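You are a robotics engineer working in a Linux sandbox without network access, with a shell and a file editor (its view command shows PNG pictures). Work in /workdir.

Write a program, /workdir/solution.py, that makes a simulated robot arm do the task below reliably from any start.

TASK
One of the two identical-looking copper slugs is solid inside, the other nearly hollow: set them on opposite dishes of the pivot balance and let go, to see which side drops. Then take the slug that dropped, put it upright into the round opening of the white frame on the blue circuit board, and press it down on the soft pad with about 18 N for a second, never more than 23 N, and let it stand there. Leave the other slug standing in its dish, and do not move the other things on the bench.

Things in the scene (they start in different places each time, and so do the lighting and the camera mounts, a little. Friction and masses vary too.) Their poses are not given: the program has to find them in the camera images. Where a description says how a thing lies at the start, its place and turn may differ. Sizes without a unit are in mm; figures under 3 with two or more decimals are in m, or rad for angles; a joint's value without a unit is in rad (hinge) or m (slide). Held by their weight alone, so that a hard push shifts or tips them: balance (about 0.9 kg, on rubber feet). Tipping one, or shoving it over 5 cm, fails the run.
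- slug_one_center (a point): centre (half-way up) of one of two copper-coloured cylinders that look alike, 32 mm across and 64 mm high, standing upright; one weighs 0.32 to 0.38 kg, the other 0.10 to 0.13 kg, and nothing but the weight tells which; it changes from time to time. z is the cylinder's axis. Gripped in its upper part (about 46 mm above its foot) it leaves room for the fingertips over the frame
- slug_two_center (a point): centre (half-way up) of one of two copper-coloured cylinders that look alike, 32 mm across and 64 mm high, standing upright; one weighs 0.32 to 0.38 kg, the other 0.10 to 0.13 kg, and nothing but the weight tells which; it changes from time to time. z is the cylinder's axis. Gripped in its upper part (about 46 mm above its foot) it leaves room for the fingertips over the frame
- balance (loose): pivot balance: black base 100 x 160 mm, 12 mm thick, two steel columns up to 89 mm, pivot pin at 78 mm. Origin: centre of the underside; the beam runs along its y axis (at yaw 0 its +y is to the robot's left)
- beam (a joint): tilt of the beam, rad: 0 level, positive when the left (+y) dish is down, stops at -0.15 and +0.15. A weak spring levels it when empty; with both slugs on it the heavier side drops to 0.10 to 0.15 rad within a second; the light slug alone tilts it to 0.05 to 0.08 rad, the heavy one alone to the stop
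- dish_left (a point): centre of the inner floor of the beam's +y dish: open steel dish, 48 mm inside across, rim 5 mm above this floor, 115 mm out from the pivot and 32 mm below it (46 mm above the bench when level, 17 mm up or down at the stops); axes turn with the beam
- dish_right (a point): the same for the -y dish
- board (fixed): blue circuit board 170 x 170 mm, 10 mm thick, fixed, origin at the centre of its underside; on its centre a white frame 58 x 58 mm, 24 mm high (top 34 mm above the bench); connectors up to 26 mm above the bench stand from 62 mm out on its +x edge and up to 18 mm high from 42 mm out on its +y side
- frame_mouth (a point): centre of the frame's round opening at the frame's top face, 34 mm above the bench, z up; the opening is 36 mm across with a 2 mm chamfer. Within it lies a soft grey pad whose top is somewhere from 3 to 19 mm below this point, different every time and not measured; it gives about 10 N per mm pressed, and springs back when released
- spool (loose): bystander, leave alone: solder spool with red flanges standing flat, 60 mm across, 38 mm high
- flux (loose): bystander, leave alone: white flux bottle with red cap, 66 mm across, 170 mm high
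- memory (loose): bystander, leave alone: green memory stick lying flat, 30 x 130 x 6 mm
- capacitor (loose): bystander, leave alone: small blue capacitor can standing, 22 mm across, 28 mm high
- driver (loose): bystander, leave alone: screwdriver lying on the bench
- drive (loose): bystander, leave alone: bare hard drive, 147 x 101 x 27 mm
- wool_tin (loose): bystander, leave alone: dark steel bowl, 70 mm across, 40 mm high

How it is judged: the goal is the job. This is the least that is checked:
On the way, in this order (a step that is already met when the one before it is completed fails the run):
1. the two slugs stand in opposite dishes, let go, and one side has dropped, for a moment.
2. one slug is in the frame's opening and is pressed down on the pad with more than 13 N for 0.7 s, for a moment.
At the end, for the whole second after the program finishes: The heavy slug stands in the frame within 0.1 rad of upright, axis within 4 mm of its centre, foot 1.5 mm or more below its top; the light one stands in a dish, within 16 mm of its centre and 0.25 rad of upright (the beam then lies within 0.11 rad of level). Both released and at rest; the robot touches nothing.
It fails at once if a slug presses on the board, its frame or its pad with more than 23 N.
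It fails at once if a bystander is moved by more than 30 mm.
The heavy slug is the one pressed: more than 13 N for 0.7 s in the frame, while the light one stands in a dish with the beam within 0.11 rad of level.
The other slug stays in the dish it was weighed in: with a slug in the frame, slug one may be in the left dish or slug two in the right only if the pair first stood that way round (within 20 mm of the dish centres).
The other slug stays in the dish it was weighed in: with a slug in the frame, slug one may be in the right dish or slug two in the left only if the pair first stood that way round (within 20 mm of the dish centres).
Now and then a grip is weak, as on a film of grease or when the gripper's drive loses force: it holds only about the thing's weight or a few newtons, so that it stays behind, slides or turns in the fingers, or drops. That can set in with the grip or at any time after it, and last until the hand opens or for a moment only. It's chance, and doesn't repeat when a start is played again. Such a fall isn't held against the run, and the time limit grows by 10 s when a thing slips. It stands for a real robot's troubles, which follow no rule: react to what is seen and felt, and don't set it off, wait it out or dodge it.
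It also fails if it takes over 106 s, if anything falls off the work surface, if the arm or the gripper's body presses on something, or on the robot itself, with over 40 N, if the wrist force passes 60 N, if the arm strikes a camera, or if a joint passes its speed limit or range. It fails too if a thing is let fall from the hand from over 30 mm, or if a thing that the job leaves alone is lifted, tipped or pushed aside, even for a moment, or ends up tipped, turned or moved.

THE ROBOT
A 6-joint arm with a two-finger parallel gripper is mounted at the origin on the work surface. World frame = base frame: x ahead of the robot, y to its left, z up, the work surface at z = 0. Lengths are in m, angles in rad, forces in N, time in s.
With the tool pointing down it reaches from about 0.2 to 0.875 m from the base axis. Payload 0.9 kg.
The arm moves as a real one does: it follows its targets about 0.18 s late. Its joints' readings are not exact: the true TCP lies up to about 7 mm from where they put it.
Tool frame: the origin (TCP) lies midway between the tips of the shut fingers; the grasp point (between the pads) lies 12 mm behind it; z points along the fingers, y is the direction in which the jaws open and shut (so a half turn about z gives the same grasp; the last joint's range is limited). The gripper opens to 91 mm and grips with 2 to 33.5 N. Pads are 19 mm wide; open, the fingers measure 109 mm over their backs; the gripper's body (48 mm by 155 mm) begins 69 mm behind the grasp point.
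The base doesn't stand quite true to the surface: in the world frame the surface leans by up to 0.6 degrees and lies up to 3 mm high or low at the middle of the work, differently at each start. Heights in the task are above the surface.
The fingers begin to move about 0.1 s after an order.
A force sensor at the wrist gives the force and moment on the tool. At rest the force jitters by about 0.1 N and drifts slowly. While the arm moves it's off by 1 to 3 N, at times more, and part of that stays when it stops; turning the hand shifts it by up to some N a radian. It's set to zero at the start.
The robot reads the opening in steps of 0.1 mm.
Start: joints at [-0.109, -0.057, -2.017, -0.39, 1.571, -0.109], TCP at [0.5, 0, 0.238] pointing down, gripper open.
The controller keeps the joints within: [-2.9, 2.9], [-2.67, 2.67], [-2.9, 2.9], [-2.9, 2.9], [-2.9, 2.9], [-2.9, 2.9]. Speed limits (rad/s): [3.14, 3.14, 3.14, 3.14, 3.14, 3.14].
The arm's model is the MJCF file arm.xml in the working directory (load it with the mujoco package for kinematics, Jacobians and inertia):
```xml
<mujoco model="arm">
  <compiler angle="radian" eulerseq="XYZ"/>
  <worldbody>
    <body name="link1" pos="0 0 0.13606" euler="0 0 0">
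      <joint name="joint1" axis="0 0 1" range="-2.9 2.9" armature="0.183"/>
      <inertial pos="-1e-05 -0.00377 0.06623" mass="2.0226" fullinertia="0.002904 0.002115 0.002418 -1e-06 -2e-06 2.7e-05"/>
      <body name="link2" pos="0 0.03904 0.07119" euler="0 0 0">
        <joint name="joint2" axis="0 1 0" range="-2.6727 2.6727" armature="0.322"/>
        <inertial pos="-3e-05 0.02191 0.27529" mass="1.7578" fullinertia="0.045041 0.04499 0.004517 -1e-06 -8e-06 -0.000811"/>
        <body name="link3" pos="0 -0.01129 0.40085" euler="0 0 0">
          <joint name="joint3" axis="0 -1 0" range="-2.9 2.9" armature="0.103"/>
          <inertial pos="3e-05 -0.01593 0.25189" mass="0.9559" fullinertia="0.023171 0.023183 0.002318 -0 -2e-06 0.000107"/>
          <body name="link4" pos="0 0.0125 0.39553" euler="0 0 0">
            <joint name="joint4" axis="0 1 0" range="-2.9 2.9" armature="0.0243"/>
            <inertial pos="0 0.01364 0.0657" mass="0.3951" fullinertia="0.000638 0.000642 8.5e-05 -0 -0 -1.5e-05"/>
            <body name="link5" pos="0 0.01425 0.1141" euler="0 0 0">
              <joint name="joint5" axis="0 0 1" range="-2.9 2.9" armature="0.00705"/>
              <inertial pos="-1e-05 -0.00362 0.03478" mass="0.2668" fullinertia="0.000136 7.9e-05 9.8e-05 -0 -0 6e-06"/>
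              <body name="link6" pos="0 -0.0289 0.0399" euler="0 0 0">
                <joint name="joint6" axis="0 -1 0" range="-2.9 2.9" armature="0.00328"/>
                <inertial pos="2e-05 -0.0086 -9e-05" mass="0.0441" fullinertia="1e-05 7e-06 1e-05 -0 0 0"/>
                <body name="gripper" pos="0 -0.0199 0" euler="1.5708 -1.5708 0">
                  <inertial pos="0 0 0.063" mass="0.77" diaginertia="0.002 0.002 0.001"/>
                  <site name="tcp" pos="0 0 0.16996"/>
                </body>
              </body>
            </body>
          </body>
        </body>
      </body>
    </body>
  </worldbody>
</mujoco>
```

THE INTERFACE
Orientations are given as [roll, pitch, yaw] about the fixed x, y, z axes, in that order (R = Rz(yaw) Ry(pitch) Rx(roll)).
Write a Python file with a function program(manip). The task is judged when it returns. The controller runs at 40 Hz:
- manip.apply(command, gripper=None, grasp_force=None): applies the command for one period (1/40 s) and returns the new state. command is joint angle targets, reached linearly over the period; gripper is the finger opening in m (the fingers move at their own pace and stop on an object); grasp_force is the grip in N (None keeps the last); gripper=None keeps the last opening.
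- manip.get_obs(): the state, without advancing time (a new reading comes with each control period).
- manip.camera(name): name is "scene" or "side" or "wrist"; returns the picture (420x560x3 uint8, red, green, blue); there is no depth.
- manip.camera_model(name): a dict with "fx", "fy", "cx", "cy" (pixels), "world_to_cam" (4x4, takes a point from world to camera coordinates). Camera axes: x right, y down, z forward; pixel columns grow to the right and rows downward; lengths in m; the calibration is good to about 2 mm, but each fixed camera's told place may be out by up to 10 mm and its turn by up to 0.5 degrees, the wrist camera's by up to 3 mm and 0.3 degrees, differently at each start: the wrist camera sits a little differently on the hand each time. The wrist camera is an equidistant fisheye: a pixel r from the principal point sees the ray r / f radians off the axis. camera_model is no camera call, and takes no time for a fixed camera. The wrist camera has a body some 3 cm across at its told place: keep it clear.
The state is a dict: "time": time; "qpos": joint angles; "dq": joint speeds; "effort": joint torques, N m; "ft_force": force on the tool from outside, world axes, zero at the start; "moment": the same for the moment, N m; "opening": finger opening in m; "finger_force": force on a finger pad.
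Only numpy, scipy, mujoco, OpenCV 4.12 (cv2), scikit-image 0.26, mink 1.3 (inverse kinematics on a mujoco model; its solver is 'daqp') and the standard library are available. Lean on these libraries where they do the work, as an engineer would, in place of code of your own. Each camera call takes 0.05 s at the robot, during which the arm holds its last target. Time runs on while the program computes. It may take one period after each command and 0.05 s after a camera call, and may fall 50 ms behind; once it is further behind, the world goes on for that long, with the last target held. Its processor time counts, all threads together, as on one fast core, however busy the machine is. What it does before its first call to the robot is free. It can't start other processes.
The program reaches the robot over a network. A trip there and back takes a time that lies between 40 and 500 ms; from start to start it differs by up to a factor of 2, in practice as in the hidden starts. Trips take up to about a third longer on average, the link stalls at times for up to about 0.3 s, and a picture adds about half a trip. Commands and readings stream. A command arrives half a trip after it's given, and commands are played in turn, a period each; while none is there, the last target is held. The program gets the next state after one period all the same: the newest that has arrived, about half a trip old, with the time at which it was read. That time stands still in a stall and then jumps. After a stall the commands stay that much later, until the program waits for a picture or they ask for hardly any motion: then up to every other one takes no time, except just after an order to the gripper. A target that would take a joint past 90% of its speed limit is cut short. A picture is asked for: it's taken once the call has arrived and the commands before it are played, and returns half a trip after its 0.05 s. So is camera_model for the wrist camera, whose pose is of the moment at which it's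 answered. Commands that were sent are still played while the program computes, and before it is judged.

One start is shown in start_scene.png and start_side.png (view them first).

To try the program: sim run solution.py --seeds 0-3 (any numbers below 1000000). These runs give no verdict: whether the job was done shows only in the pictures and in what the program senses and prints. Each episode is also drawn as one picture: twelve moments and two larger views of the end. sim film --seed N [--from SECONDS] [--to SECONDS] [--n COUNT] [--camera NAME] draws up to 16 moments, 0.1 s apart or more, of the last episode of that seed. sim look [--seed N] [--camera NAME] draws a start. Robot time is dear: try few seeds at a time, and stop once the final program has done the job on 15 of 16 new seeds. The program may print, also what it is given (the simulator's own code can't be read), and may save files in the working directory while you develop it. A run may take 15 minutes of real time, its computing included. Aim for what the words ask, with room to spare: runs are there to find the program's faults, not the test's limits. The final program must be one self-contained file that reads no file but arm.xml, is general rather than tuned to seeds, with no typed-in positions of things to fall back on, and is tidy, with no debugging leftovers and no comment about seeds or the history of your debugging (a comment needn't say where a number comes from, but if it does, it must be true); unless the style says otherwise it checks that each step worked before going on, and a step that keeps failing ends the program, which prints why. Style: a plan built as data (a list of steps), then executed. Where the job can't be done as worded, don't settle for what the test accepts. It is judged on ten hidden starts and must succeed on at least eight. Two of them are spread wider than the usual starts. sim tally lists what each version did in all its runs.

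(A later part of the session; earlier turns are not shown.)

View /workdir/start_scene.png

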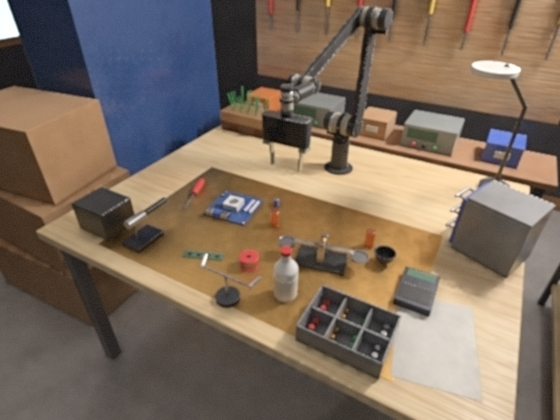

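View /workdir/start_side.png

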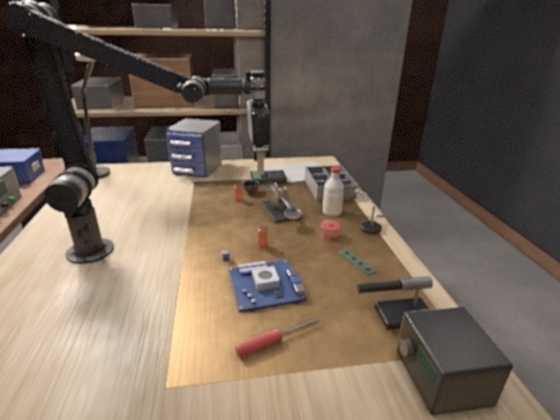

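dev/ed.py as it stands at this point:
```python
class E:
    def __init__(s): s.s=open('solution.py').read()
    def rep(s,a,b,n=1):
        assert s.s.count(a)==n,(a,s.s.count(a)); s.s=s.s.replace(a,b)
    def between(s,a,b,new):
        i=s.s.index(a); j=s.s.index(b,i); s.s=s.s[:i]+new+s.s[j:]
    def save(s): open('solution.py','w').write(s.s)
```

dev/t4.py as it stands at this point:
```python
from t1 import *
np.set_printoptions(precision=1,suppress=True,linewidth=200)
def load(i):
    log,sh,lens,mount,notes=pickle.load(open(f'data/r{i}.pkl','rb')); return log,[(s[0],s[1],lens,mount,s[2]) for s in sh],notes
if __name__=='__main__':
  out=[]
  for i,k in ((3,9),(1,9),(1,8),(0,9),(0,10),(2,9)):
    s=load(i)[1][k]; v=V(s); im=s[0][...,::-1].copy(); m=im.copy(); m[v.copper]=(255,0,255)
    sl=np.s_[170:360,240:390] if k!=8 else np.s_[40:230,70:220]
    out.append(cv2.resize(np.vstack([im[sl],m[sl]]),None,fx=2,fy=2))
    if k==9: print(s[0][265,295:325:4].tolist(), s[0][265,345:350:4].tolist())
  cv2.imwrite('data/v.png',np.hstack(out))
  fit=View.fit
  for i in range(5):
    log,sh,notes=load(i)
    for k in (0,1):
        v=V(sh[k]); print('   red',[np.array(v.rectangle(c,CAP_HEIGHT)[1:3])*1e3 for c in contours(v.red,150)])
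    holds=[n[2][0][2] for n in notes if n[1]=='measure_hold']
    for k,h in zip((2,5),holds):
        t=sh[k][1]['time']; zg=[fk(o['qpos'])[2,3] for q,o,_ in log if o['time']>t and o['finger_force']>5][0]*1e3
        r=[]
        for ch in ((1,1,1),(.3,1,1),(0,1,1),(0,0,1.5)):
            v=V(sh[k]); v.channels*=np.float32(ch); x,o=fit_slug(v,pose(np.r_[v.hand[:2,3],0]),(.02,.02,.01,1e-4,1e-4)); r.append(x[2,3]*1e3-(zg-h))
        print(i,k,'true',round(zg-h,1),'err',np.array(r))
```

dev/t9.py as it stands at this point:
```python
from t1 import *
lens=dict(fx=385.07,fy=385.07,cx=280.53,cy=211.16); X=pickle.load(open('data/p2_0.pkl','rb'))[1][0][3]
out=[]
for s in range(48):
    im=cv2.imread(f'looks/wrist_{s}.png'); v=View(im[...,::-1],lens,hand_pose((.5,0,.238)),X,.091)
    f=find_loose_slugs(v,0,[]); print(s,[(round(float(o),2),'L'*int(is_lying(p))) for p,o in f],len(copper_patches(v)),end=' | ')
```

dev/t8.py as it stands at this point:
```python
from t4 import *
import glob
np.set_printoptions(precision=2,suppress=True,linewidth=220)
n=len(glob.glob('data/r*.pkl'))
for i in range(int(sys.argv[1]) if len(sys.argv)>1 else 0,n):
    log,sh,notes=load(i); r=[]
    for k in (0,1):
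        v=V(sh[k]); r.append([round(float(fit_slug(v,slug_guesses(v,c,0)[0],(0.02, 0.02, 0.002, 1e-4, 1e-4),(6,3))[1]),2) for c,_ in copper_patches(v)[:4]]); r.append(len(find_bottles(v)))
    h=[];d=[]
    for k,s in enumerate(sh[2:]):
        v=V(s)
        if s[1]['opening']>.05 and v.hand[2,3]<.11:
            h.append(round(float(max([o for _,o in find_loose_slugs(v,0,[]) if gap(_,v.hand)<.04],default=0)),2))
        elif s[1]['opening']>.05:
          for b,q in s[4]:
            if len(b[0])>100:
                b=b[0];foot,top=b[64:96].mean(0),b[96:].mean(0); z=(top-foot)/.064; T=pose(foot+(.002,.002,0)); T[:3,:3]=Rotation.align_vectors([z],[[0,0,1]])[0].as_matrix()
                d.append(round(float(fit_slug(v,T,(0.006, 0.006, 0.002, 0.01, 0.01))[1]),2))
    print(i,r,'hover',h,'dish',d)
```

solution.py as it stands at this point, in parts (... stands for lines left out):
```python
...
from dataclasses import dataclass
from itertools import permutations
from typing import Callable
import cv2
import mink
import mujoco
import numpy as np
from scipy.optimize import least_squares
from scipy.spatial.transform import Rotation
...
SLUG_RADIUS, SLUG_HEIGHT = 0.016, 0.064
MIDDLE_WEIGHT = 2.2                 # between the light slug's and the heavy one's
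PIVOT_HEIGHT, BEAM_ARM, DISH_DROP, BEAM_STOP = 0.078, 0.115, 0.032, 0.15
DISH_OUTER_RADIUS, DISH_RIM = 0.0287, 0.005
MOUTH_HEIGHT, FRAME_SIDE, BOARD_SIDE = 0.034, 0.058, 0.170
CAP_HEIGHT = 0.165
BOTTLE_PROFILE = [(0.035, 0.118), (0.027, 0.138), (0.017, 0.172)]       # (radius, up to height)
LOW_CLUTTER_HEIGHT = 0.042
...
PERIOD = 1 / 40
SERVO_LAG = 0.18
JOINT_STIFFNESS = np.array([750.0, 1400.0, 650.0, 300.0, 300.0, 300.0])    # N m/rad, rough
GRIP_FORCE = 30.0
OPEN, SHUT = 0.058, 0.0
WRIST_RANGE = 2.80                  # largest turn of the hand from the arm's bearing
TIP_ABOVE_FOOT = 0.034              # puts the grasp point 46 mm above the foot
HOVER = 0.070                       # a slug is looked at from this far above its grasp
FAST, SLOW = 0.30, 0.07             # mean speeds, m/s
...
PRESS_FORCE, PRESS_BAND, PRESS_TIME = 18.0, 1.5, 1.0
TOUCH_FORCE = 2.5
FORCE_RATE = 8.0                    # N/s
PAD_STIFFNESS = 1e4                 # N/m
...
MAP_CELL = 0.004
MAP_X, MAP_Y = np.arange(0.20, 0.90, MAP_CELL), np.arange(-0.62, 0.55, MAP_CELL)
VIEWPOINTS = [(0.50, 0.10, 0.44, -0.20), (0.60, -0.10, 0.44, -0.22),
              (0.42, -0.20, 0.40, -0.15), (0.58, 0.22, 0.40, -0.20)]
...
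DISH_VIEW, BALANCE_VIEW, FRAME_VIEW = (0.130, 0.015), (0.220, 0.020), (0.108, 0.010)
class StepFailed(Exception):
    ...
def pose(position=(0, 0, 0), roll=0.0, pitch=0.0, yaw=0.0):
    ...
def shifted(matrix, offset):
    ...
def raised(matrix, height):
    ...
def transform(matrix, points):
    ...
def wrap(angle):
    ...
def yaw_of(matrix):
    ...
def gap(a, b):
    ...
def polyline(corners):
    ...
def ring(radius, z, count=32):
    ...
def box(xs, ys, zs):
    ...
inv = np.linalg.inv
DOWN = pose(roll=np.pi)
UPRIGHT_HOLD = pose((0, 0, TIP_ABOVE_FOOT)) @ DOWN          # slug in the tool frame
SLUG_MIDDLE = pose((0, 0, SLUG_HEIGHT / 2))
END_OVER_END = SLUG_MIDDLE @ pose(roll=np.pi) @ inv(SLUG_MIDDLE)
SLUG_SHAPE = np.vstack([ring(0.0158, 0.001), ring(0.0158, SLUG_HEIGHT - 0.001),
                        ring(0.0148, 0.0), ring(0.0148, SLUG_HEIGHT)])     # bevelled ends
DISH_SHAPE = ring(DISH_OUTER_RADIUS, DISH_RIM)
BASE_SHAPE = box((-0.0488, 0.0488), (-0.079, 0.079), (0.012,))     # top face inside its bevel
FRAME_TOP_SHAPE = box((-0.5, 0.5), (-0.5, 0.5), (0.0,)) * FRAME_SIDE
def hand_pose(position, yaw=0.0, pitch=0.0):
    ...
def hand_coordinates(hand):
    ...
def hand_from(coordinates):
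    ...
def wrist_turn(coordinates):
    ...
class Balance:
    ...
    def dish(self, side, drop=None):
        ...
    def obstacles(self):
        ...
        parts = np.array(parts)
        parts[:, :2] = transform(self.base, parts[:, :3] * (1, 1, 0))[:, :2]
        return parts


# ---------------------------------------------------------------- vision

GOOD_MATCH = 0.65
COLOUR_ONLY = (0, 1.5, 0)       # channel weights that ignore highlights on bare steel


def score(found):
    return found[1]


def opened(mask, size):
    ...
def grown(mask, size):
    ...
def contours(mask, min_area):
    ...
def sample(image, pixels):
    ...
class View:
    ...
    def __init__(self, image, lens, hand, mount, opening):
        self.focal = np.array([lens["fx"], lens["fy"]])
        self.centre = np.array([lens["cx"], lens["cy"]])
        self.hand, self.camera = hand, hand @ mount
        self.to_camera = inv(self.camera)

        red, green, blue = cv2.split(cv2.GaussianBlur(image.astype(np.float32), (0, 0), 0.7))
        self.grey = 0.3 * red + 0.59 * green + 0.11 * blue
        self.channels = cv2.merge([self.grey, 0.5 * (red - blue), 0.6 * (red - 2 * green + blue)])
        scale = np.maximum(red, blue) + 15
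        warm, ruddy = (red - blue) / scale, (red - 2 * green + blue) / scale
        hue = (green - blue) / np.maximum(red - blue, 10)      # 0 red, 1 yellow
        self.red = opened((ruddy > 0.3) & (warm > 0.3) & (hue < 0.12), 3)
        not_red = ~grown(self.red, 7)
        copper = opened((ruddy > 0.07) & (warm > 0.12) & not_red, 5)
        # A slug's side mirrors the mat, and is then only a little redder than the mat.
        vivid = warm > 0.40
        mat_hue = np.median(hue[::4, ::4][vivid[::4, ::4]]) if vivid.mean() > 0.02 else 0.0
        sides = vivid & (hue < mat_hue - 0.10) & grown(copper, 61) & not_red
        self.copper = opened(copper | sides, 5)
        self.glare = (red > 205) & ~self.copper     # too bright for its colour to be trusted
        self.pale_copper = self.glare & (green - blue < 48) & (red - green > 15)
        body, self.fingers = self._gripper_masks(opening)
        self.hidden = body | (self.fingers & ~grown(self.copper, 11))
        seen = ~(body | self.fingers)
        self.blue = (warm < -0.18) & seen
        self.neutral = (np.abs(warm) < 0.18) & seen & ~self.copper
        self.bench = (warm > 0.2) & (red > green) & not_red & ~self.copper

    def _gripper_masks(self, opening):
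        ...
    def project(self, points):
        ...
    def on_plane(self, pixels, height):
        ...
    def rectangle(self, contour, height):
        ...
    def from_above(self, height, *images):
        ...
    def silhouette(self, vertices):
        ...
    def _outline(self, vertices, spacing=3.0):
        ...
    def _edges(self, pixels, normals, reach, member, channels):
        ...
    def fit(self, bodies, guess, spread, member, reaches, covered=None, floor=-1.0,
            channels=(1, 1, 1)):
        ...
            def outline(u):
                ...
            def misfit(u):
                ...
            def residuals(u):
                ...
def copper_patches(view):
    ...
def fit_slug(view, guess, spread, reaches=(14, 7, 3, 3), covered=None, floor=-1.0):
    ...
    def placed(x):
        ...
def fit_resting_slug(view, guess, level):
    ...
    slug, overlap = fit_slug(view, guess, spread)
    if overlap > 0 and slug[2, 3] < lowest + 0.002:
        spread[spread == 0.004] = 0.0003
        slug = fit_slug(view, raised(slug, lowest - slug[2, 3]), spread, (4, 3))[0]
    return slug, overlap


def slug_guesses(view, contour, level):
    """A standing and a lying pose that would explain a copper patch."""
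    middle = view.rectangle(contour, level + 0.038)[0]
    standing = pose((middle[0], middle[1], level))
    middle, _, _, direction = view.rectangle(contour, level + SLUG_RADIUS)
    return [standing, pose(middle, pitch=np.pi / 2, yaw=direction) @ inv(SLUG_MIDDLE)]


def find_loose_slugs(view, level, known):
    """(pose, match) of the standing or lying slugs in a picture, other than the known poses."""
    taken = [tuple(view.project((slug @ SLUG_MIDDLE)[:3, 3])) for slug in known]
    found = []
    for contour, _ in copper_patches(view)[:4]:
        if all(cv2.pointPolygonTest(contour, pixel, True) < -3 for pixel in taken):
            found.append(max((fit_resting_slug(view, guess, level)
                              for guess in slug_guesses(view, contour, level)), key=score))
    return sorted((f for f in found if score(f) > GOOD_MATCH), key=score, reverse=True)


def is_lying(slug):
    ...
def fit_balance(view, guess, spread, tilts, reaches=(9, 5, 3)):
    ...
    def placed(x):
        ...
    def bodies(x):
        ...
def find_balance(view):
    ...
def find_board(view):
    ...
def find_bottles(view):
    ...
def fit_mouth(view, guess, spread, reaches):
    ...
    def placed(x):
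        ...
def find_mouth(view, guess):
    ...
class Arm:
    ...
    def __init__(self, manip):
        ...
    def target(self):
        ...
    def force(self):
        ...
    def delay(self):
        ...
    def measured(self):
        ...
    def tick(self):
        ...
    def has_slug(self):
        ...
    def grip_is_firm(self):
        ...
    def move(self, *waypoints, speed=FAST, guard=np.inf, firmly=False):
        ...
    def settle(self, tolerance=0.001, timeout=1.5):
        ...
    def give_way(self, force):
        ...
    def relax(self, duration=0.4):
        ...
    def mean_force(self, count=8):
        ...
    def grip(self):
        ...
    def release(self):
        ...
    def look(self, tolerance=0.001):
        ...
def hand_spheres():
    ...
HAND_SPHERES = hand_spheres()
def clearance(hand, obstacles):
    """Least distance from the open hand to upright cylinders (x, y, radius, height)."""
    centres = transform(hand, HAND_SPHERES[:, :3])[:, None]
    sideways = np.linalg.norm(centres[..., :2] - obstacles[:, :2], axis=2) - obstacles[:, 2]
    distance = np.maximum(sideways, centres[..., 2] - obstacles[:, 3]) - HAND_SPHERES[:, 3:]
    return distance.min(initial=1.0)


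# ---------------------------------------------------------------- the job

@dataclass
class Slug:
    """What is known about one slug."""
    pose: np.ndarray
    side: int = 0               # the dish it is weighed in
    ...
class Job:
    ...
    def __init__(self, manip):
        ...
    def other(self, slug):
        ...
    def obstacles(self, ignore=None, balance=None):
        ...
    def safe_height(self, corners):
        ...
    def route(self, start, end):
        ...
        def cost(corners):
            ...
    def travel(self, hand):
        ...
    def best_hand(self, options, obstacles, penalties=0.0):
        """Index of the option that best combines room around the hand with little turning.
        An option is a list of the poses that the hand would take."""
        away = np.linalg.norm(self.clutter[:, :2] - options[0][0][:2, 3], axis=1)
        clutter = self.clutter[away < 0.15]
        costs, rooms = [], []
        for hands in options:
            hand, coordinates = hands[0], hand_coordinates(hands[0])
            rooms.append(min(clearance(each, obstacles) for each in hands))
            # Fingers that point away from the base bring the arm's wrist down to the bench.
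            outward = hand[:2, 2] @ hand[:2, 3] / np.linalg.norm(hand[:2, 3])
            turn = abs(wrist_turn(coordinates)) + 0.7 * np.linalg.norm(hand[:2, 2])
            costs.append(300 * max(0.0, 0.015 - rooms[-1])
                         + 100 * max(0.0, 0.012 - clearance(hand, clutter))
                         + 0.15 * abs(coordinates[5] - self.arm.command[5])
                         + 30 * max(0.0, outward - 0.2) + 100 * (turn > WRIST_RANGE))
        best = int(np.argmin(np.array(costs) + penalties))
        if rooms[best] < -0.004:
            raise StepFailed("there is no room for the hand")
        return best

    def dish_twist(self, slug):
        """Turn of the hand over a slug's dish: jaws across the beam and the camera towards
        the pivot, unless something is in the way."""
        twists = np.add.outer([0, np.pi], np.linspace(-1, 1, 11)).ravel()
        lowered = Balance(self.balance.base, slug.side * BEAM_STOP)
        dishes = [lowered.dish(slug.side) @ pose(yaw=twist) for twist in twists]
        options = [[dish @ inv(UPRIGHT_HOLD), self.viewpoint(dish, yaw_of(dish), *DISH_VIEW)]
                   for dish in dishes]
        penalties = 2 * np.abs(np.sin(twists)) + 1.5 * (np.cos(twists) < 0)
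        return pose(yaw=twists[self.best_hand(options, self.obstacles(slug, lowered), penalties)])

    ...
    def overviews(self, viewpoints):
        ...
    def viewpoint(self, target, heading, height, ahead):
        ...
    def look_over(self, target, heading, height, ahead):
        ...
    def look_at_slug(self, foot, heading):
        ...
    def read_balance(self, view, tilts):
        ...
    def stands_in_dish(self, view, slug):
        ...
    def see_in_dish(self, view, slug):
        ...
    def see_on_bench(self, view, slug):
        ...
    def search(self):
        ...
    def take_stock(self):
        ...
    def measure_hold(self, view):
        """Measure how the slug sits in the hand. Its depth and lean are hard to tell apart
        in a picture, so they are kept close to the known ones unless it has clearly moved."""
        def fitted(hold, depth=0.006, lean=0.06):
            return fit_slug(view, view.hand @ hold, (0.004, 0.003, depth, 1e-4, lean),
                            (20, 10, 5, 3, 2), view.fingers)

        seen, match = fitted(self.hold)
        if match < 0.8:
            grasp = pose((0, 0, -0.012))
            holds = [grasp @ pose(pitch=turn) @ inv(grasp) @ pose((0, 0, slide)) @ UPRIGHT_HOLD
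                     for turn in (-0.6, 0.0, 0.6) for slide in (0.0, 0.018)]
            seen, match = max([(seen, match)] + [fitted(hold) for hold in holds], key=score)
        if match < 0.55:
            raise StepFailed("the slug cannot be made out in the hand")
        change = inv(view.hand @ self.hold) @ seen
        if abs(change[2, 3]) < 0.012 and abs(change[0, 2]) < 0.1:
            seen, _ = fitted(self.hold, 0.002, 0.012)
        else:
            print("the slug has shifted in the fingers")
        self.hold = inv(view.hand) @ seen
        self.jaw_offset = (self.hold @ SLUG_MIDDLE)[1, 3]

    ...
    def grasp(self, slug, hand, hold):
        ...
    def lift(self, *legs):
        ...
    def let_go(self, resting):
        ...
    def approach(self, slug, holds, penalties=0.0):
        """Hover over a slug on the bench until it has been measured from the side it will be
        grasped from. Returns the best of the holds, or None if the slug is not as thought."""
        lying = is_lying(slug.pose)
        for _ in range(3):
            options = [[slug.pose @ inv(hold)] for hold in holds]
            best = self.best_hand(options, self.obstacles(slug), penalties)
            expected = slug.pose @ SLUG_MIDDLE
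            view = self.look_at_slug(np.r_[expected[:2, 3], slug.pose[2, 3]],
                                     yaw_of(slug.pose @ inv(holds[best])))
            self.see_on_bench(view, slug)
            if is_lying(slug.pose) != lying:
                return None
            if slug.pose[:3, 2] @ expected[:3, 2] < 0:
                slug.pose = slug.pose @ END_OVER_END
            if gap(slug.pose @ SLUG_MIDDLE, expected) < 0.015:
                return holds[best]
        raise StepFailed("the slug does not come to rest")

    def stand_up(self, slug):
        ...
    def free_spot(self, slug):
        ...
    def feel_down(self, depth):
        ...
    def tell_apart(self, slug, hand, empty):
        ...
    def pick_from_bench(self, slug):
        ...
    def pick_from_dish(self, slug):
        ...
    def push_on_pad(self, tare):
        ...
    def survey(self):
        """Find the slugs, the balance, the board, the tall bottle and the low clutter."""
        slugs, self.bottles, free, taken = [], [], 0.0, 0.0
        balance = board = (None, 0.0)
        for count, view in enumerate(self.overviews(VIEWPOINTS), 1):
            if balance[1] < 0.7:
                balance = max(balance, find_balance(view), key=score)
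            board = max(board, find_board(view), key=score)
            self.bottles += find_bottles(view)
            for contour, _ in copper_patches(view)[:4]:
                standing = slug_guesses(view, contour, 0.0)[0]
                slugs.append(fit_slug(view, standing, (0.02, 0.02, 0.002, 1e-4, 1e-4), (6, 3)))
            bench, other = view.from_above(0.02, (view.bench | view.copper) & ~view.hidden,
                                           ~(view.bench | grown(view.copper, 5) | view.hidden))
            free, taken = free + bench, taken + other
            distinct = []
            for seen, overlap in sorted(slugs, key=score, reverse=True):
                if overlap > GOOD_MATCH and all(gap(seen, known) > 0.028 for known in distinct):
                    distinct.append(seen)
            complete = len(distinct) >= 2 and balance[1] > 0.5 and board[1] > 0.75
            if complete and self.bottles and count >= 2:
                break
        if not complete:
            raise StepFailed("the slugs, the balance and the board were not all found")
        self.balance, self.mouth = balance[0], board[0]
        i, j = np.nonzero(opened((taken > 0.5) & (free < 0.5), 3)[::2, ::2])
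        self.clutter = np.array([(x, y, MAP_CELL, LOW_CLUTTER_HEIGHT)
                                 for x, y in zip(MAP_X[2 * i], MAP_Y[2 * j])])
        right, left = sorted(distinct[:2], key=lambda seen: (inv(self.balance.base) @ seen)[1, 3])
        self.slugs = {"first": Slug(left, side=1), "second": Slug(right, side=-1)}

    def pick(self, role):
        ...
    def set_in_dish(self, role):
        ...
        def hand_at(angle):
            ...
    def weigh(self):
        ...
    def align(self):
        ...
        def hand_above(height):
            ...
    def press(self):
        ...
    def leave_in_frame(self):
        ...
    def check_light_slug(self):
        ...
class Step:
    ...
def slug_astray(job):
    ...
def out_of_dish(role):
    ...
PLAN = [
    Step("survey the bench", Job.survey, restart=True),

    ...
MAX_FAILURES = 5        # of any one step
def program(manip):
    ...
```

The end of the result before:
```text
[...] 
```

```bash
cd /workdir; python - <<'EOF'
import sys; sys.path.insert(0,'dev')
from ed import E
e=E()
e.rep("mat_hue - 0.10","mat_hue - 0.085")
e.between("def slug_guesses(","def find_loose_slugs",'''def slug_guesses(view, contour, level):
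    """Poses that would explain a copper patch: a standing slug, its top alone, a lying slug."""
    guesses = [pose(np.r_[view.rectangle(contour, level + height)[0][:2], level])
               for height in (0.038, SLUG_HEIGHT)]
    middle, _, _, direction = view.rectangle(contour, level + SLUG_RADIUS)
    return guesses + [pose(middle, pitch=np.pi / 2, yaw=direction) @ inv(SLUG_MIDDLE)]


''')
e.rep('''                standing = slug_guesses(view, contour, 0.0)[0]
                slugs.append(fit_slug(view, standing, (0.02, 0.02, 0.002, 1e-4, 1e-4), (6, 3)))
''','''                slugs += [fit_slug(view, standing, (0.02, 0.02, 0.002, 1e-4, 1e-4), (6, 3))
                          for standing in slug_guesses(view, contour, 0.0)[:2]]
''')
e.rep("overlap > GOOD_MATCH and all","overlap > FAIR_MATCH and all")
e.rep("if score(f) > GOOD_MATCH","if score(f) > FAIR_MATCH")
e.rep("if match < 0.55:","if match < FAIR_MATCH:")
e.rep("GOOD_MATCH = 0.65\n","FAIR_MATCH, GOOD_MATCH = 0.5, 0.65\n")
e.rep("        costs, rooms = [], []\n","        costs = []\n")
e.rep("rooms.append(min(clearance(each, obstacles) for each in hands))","room = min(clearance(each, obstacles) for each in hands)")
e.rep("0.015 - rooms[-1]","0.015 - room")
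e.rep('''        best = int(np.argmin(np.array(costs) + penalties))
        if rooms[best] < -0.004:
            raise StepFailed("there is no room for the hand")
        return best
''','''        return int(np.argmin(np.array(costs) + penalties))
''')
e.rep("        return pose(yaw=twists[self.best_hand(options, self.obstacles(slug, lowered), penalties)])\n",'''        obstacles = self.obstacles(slug, lowered)
        best = self.best_hand(options, obstacles, penalties)
        require_room(options[best][0], obstacles)
        return pose(yaw=twists[best])
''')
e.rep("# ---------------------------------------------------------------- the job",'''def require_room(hand, obstacles):
    if clearance(hand, obstacles) < -0.003:     # both are modelled a little too large
        raise StepFailed("there is no room for the hand")


# ---------------------------------------------------------------- the job''')
e.rep("            if gap(slug.pose @ SLUG_MIDDLE, expected) < 0.015:\n","            if gap(slug.pose @ SLUG_MIDDLE, expected) < 0.012:\n                require_room(slug.pose @ inv(holds[best]), self.obstacles(slug))\n")
e.save()
EOF
sed -i 's/\[round(float(fit_slug(v,slug_guesses(v,c,0)\[0\],(0.02, 0.02, 0.002, 1e-4, 1e-4),(6,3))\[1\]),2) for/[round(float(max(fit_slug(v,g,(0.02, 0.02, 0.002, 1e-4, 1e-4),(6,3))[1] for g in slug_guesses(v,c,0)[:2])),2) for/' dev/t8.py; python dev/t8.py; python - <<'EOF'
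import sys; sys.path.insert(0,'dev')
from t4 import *
for i in range(13):
  for k in (1,):
    s=load(i)[1][k]; v=V(s); print(i,[(np.round(np.array(v.rectangle(c,CAP_HEIGHT)[1:3])*1e3).tolist(),len(c),np.median(s[0][c[:,1].mean().astype(int)-3:,c[:,0].mean().astype(int)-3:][:6,:6],(0,1)).tolist()) for c in contours(v.red,40) if c[:,0].max()<280])
print(load(7)[1][1][0][66:80:3,90:104:3].tolist())
EOF
```

```text
0 [[0.37, 0.92, 0.97, 0.35], 0, [0.98, 0.97], 1] hover [0.97, 0.96] dish [0.93, 0.96, 0.95, 0.92, 0.93, 0.91, 0.96]
1 [[0.97, 0.81], 0, [0.98, 0.97], 1] hover [0.98, 0.96] dish [0.97, 0.96, 0.96, 0.96, 0.94, 0.94, 0.93, 0.93]
2 [[0.98, 0.98], 0, [0.98, 0.98], 1] hover [0.97, 0.96] dish [0.97, 0.96, 0.98, 0.97, 0.98, 0.94, 0.97]
3 [[0.95, 0.91], 0, [0.98, 0.98], 1] hover [0.97, 0.97] dish [0.95, 0.94, 0.96, 0.94, 0.94, 0.94, 0.93, 0.96]
4 [[0.97, 0.81], 0, [0.99], 1] hover [0.97, 0.97] dish [0.96, 0.91, 0.95, 0.95, 0.96, 0.93, 0.93]
5 [[0.97, 0.81], 0, [0.99, 0.97], 1] hover [0.98, 0.97] dish [0.96, 0.96, 0.97, 0.96, 0.95, 0.96, 0.93, 0.0, 0.0, 0.0, 0.0]
6 [[0.97, 0.81], 0, [0.99, 0.97], 1] hover [0.98, 0.97] dish [0.97, 0.96, 0.96, 0.96, 0.95]
7 [[0.86, 0.87, 0.16], 0, [0.95, 0.88], 0] hover [] dish []
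8 [[0.97, 0.98], 0, [0.99, 0.96], 1] hover [0.97, 0.97] dish []
9 [[0.98, 0.69], 0, [0.98, 0.92], 1] hover [0.97, 0.96] dish [0.94, 0.94, 0.94, 0.95, 0.95, 0.94, 0.94]
10 [[0.54, 0.56], 0, [0.67, 0.55], 1] hover [0.93, 0.94, 0.93] dish [0.9, 0.82, 0.9, 0.79, 0.91, 0.9, 0.9]
11 [[0.97, 0.97], 0, [0.99, 0.96], 1] hover [0.97, 0.97] dish [0.98, 0.96, 0.98, 0.98, 0.97, 0.96, 0.96, 0.98]
12 [[0.98, 0.97], 0, [0.95, 0.99], 1] hover [0.98, 0.98] dish [0.95, 0.96, 0.95, 0.95, 0.96, 0.93, 0.95]
0 [([26.0, 24.0], 54, [219.0, 110.0, 108.0]), ([43.0, 40.0], 99, [121.0, 101.5, 96.0])]
1 [([45.0, 42.0], 105, [79.0, 70.0, 69.0]), ([31.0, 25.0], 56, [167.0, 84.0, 85.0])]
2 [([47.0, 42.0], 106, [77.0, 70.0, 70.0]), ([29.0, 25.0], 58, [162.5, 84.0, 84.0])]
3 [([28.0, 24.0], 53, [151.0, 85.0, 85.0])]
4 [([46.0, 42.0], 106, [85.0, 77.0, 77.0]), ([25.0, 21.0], 47, [213.0, 134.0, 133.0])]
5 [([45.0, 42.0], 105, [80.0, 70.0, 69.0]), ([30.0, 24.0], 55, [167.0, 84.0, 85.0])]
6 [([45.0, 42.0], 105, [80.0, 70.0, 69.0]), ([30.0, 24.0], 55, [167.0, 84.0, 85.0])]
7 [([42.0, 39.0], 95, [89.0, 78.0, 72.0]), ([17.0, 13.0], 32, [158.0, 103.0, 102.0])]
8 [([44.0, 41.0], 103, [78.0, 72.5, 71.5]), ([28.0, 24.0], 56, [168.0, 88.0, 87.0])]
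9 [([48.0, 42.0], 107, [71.5, 65.0, 65.5]), ([29.0, 29.0], 57, [157.0, 80.5, 81.0])]
10 [([31.0, 27.0], 60, [143.5, 71.5, 71.5])]
11 [([47.0, 43.0], 107, [77.0, 68.0, 68.5]), ([33.0, 30.0], 63, [187.0, 88.0, 88.0])]
12 [([46.0, 41.0], 104, [77.5, 71.0, 72.0]), ([28.0, 23.0], 52, [155.0, 90.0, 90.0])]
[[[155, 102, 100], [161, 107, 105], [158, 104, 102], [154, 104, 99], [103, 70, 55]], [[160, 106, 104], [159, 105, 103], [160, 105, 103], [160, 108, 104], [103, 63, 53]], [[160, 106, 104], [156, 101, 100], [158, 103, 101], [158, 105, 101], [104, 61, 51]], [[156, 102, 100], [159, 104, 102], [162, 107, 104], [140, 88, 82], [109, 65, 55]], [[157, 102, 100], [163, 108, 105], [155, 102, 97], [109, 61, 52], [104, 65, 55]]]
```

```bash
cd /workdir; sed -i 's/opened((ruddy > 0.3) & (warm > 0.3) & (hue < 0.12), 3)/opened((ruddy > 0.22) \& (warm > 0.26) \& (hue < 0.14), 3)/' solution.py; python - <<'EOF'
import sys; sys.path.insert(0,'dev')
from t4 import *
s=load(10)[1][0]; v=V(s); print(len(find_bottles(V(load(7)[1][1]))))
im=s[0][...,::-1].copy(); m=im.copy(); m[v.copper]=(255,0,255)
R,G,B=cv2.split(cv2.GaussianBlur(s[0].astype(np.float32),(0,0),.7)); w=(R-B)/(R+15); h=(G-B)/np.maximum(R-B,10)
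print(np.median(h[w>.4]),(w>.4).mean(),np.median(w[v.bench])); print(w[200,352:388:2].round(2)); print(h[200,352:388:2].round(2))
for i in range(13): 
    s=load(i)[1][0]; R,G,B=cv2.split(s[0].astype(np.float32)); w=(R-B)/(R+15); print(np.percentile(w[100:250,150:450],[30,50]).round(2),end=' ')
EOF
```

```text
1
0.38638437 0.021335034013605442 0.38544294
[0.4 0.4 0.5 0.5 0.5 0.5 0.4 0.4 0.4 0.4 0.4 0.4 0.4 0.4 0.4 0.4 0.4 0.4]
[0.6 0.6 0.5 0.5 0.5 0.4 0.4 0.3 0.3 0.3 0.3 0.3 0.3 0.3 0.3 0.3 0.4 0.6]
[0.4 0.4] [0.4 0.4] [0.4 0.4] [0.2 0.4] [0.4 0.4] [0.4 0.4] [0.4 0.4] [0.4 0.4] [0.4 0.4] [0.4 0.4] [0.4 0.4] [0.4 0.4] [0.4 0.4]
```

```bash
cd /workdir; python - <<'EOF'
import sys; sys.path.insert(0,'dev')
from ed import E
e=E()
e.between("        vivid = warm > 0.40","        self.copper = opened(copper",'''        mat = hue[::4, ::4][((warm > 0.28) & ~copper)[::4, ::4]]
        mat_hue = np.median(mat) if mat.size > 300 else 0.0
        sides = (warm > 0.36) & (hue < mat_hue - 0.095) & grown(copper, 61) & not_red
''')
e.save()
EOF
python dev/t8.py; python dev/t9.py;  python dev/mk.py dev/drop.py; echo "(1,1.9)" > data/drop.cfg;  sim run dev/run.py --seeds 7
```

```text
0 [[0.23, 0.92, 0.96, 0.34], 0, [0.99, 0.95], 1] hover [0.98, 0.97] dish [0.93, 0.96, 0.95, 0.93, 0.93, 0.91, 0.96]
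1 [[0.97, 0.82], 0, [1.0, 0.97], 1] hover [0.98, 0.97] dish [0.97, 0.97, 0.97, 0.97, 0.94, 0.95, 0.94, 0.94]
2 [[0.98, 0.98], 0, [0.99, 0.99], 1] hover [0.97, 0.98] dish [0.97, 0.97, 0.99, 0.98, 0.98, 0.94, 0.98]
3 [[0.93, 0.95], 0, [0.97, 0.98], 1] hover [0.97, 0.97] dish [0.95, 0.95, 0.96, 0.95, 0.94, 0.94, 0.93, 0.97]
4 [[0.97, 0.92], 0, [0.98], 1] hover [0.97, 0.97] dish [0.96, 0.92, 0.95, 0.96, 0.97, 0.93, 0.93]
5 [[0.97, 0.82], 0, [1.0, 0.97], 1] hover [0.98, 0.97] dish [0.96, 0.97, 0.98, 0.97, 0.96, 0.96, 0.93, 0.0, 0.0, 0.0, 0.0]
6 [[0.97, 0.82], 0, [1.0, 0.97], 1] hover [0.98, 0.97] dish [0.97, 0.97, 0.97, 0.97, 0.96]
7 [[0.93, 0.93], 0, [0.97, 0.93], 1] hover [] dish []
8 [[0.96, 1.0], 0, [0.98, 0.95], 1] hover [0.97, 0.97] dish []
9 [[0.98, 0.72], 0, [1.0, 0.96], 1] hover [0.98, 0.97] dish [0.94, 0.95, 0.94, 0.97, 0.96, 0.94, 0.95]
10 [[0.95, 0.96], 0, [0.98, 0.95], 1] hover [0.94, 0.97, 0.96] dish [0.91, 0.84, 0.92, 0.82, 0.91, 0.9, 0.92]
11 [[0.98, 1.0], 0, [0.98, 0.98], 1] hover [0.98, 0.98] dish [0.99, 0.97, 0.99, 0.99, 0.98, 0.97, 0.96, 0.99]
12 [[0.97, 0.99], 0, [0.99, 0.99], 1] hover [0.98, 0.98] dish [0.96, 0.97, 0.97, 0.97, 0.96, 0.93, 0.96]
0 [(0.99, ''), (0.99, '')] 2 | 1 [(0.97, ''), (0.93, '')] 2 | 2 [(0.97, ''), (0.96, '')] 2 | 3 [(0.98, ''), (0.97, '')] 2 | 4 [(0.99, ''), (0.9, '')] 2 | 5 [(0.96, ''), (0.55, 'L')] 2 | 6 [(0.98, ''), (0.94, '')] 2 | 7 [(0.96, ''), (0.94, '')] 2 | 8 [(0.98, ''), (0.98, '')] 2 | 9 [(0.99, ''), (0.95, '')] 2 | 10 [(0.98, ''), (0.97, '')] 2 | 11 [(0.98, ''), (0.97, '')] 2 | 12 [(0.97, ''), (0.97, '')] 2 | 13 [(0.99, ''), (0.97, '')] 2 | 14 [(0.97, ''), (0.94, '')] 2 | 15 [(0.96, ''), (0.93, '')] 2 | 16 [(1.0, ''), (0.87, 'L')] 2 | 17 [(0.94, ''), (0.93, '')] 2 | 18 [(0.95, ''), (0.75, '')] 2 | 19 [(0.97, ''), (0.96, '')] 2 | 20 [(0.98, ''), (0.98, '')] 2 | 21 [(0.98, ''), (0.93, '')] 2 | 22 [(0.97, ''), (0.97, 'L')] 2 | 23 [(1.0, ''), (0.99, '')] 2 | 24 [(0.99, ''), (0.99, '')] 2 | 25 [(0.99, ''), (0.98, '')] 2 |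 26 [(1.0, ''), (0.98, '')] 2 | 27 [(0.94, ''), (0.91, '')] 2 | 28 [(0.97, ''), (0.96, '')] 2 | 29 [(0.98, ''), (0.9, '')] 2 | 30 [(0.97, ''), (0.83, '')] 2 | 31 [(0.98, ''), (0.96, '')] 2 | 32 [(0.99, ''), (0.97, '')] 2 | 33 [(0.98, ''), (0.97, '')] 2 | 34 [(0.96, ''), (0.93, '')] 2 | 35 [(0.97, ''), (0.89, 'L')] 2 | 36 [(0.96, ''), (0.94, '')] 2 | 37 [(0.96, ''), (0.95, '')] 2 | 38 [(0.96, ''), (0.91, '')] 2 | 39 [(0.97, ''), (0.94, '')] 2 | 40 [(0.97, ''), (0.96, '')] 2 | 41 [(0.97, ''), (0.96, '')] 2 | 42 [(0.97, ''), (0.96, '')] 2 | 43 [(0.95, ''), (0.95, '')] 3 | 44 [(0.96, ''), (0.96, '')] 2 | 45 [(0.98, ''), (0.97, '')] 2 | 46 [(0.96, ''), (0.78, '')] 2 | 47 [(0.95, ''), (0.94, '')] 2 | seed 7: ran (112.2 s, 0.82 s of it while the program computed)
  peaks (forces smoothed over 0.04 s; joint_speed as a share of its limit): {'wrist_N': 14.97, 'joint_speed': 0.7}
  printed:
      3.4 s  done: survey the bench
      9.1 s  done: pick up the first slug
     10.5 s  failed to set it in the left dish: the slug slipped out of the fingers
     12.9 s  done: find the slugs again
     30.7 s  done: pick up the first slug
     37.1 s  done: set it in the left dish
     42.8 s  done: pick up the second slug
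     50.7 s  failed to set it in the right dish: a slug is not standing in its dish
     52.6 s  done: find the slugs again
     59.9 s  failed to pick up the second slug: the grip went weak
     78.5 s  done: pick up the second slug
     84.2 s  done: set it in the right dish
    the left side dropped, by 0.150 rad
     86.4 s  done: see which side dropped
     92.7 s  done: pick up the slug that dropped
     98.5 s  done: hold it over the opening
    pressed with 18.4 N
    106.5 s  done: press it on the pad
    108.5 s  done: let it stand in the frame
    110.7 s  done: check the slug left in its dish
        3.4 survey (array([6.650e+02, 1.016e+02, 5.000e-01]), np.float64(-0.15), array([ 494.5, -234.1,   34. ]), [[797.6, 144.6]], 2648)
        32.6 measure_hold (array([-0.4, -0.2, 34.1]), np.float64(0.003))
        46.3 measure_hold (array([-1.3, -0. , 37.9]), np.float64(0.016))
        80.0 measure_hold (array([-0.3, -0.1, 34.2]), np.float64(0.009))
        96.1 measure_hold (array([ 0.4,  0.4, 34.2]), np.float64(-0.001))
        97.6 measure_hold (array([ 1.6,  0.3, 32.3]), np.float64(0.004))
        108.5 leave_in_frame [  0.1  -0.  -10. ]
    weak [(10.2, 1.9), (43.6, 7.4), (58.5, 22.5)]
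    saved 13 delay 0.36
seed 7 drawn, picture: /workdir/pics/film_18_7.png
1 run
```

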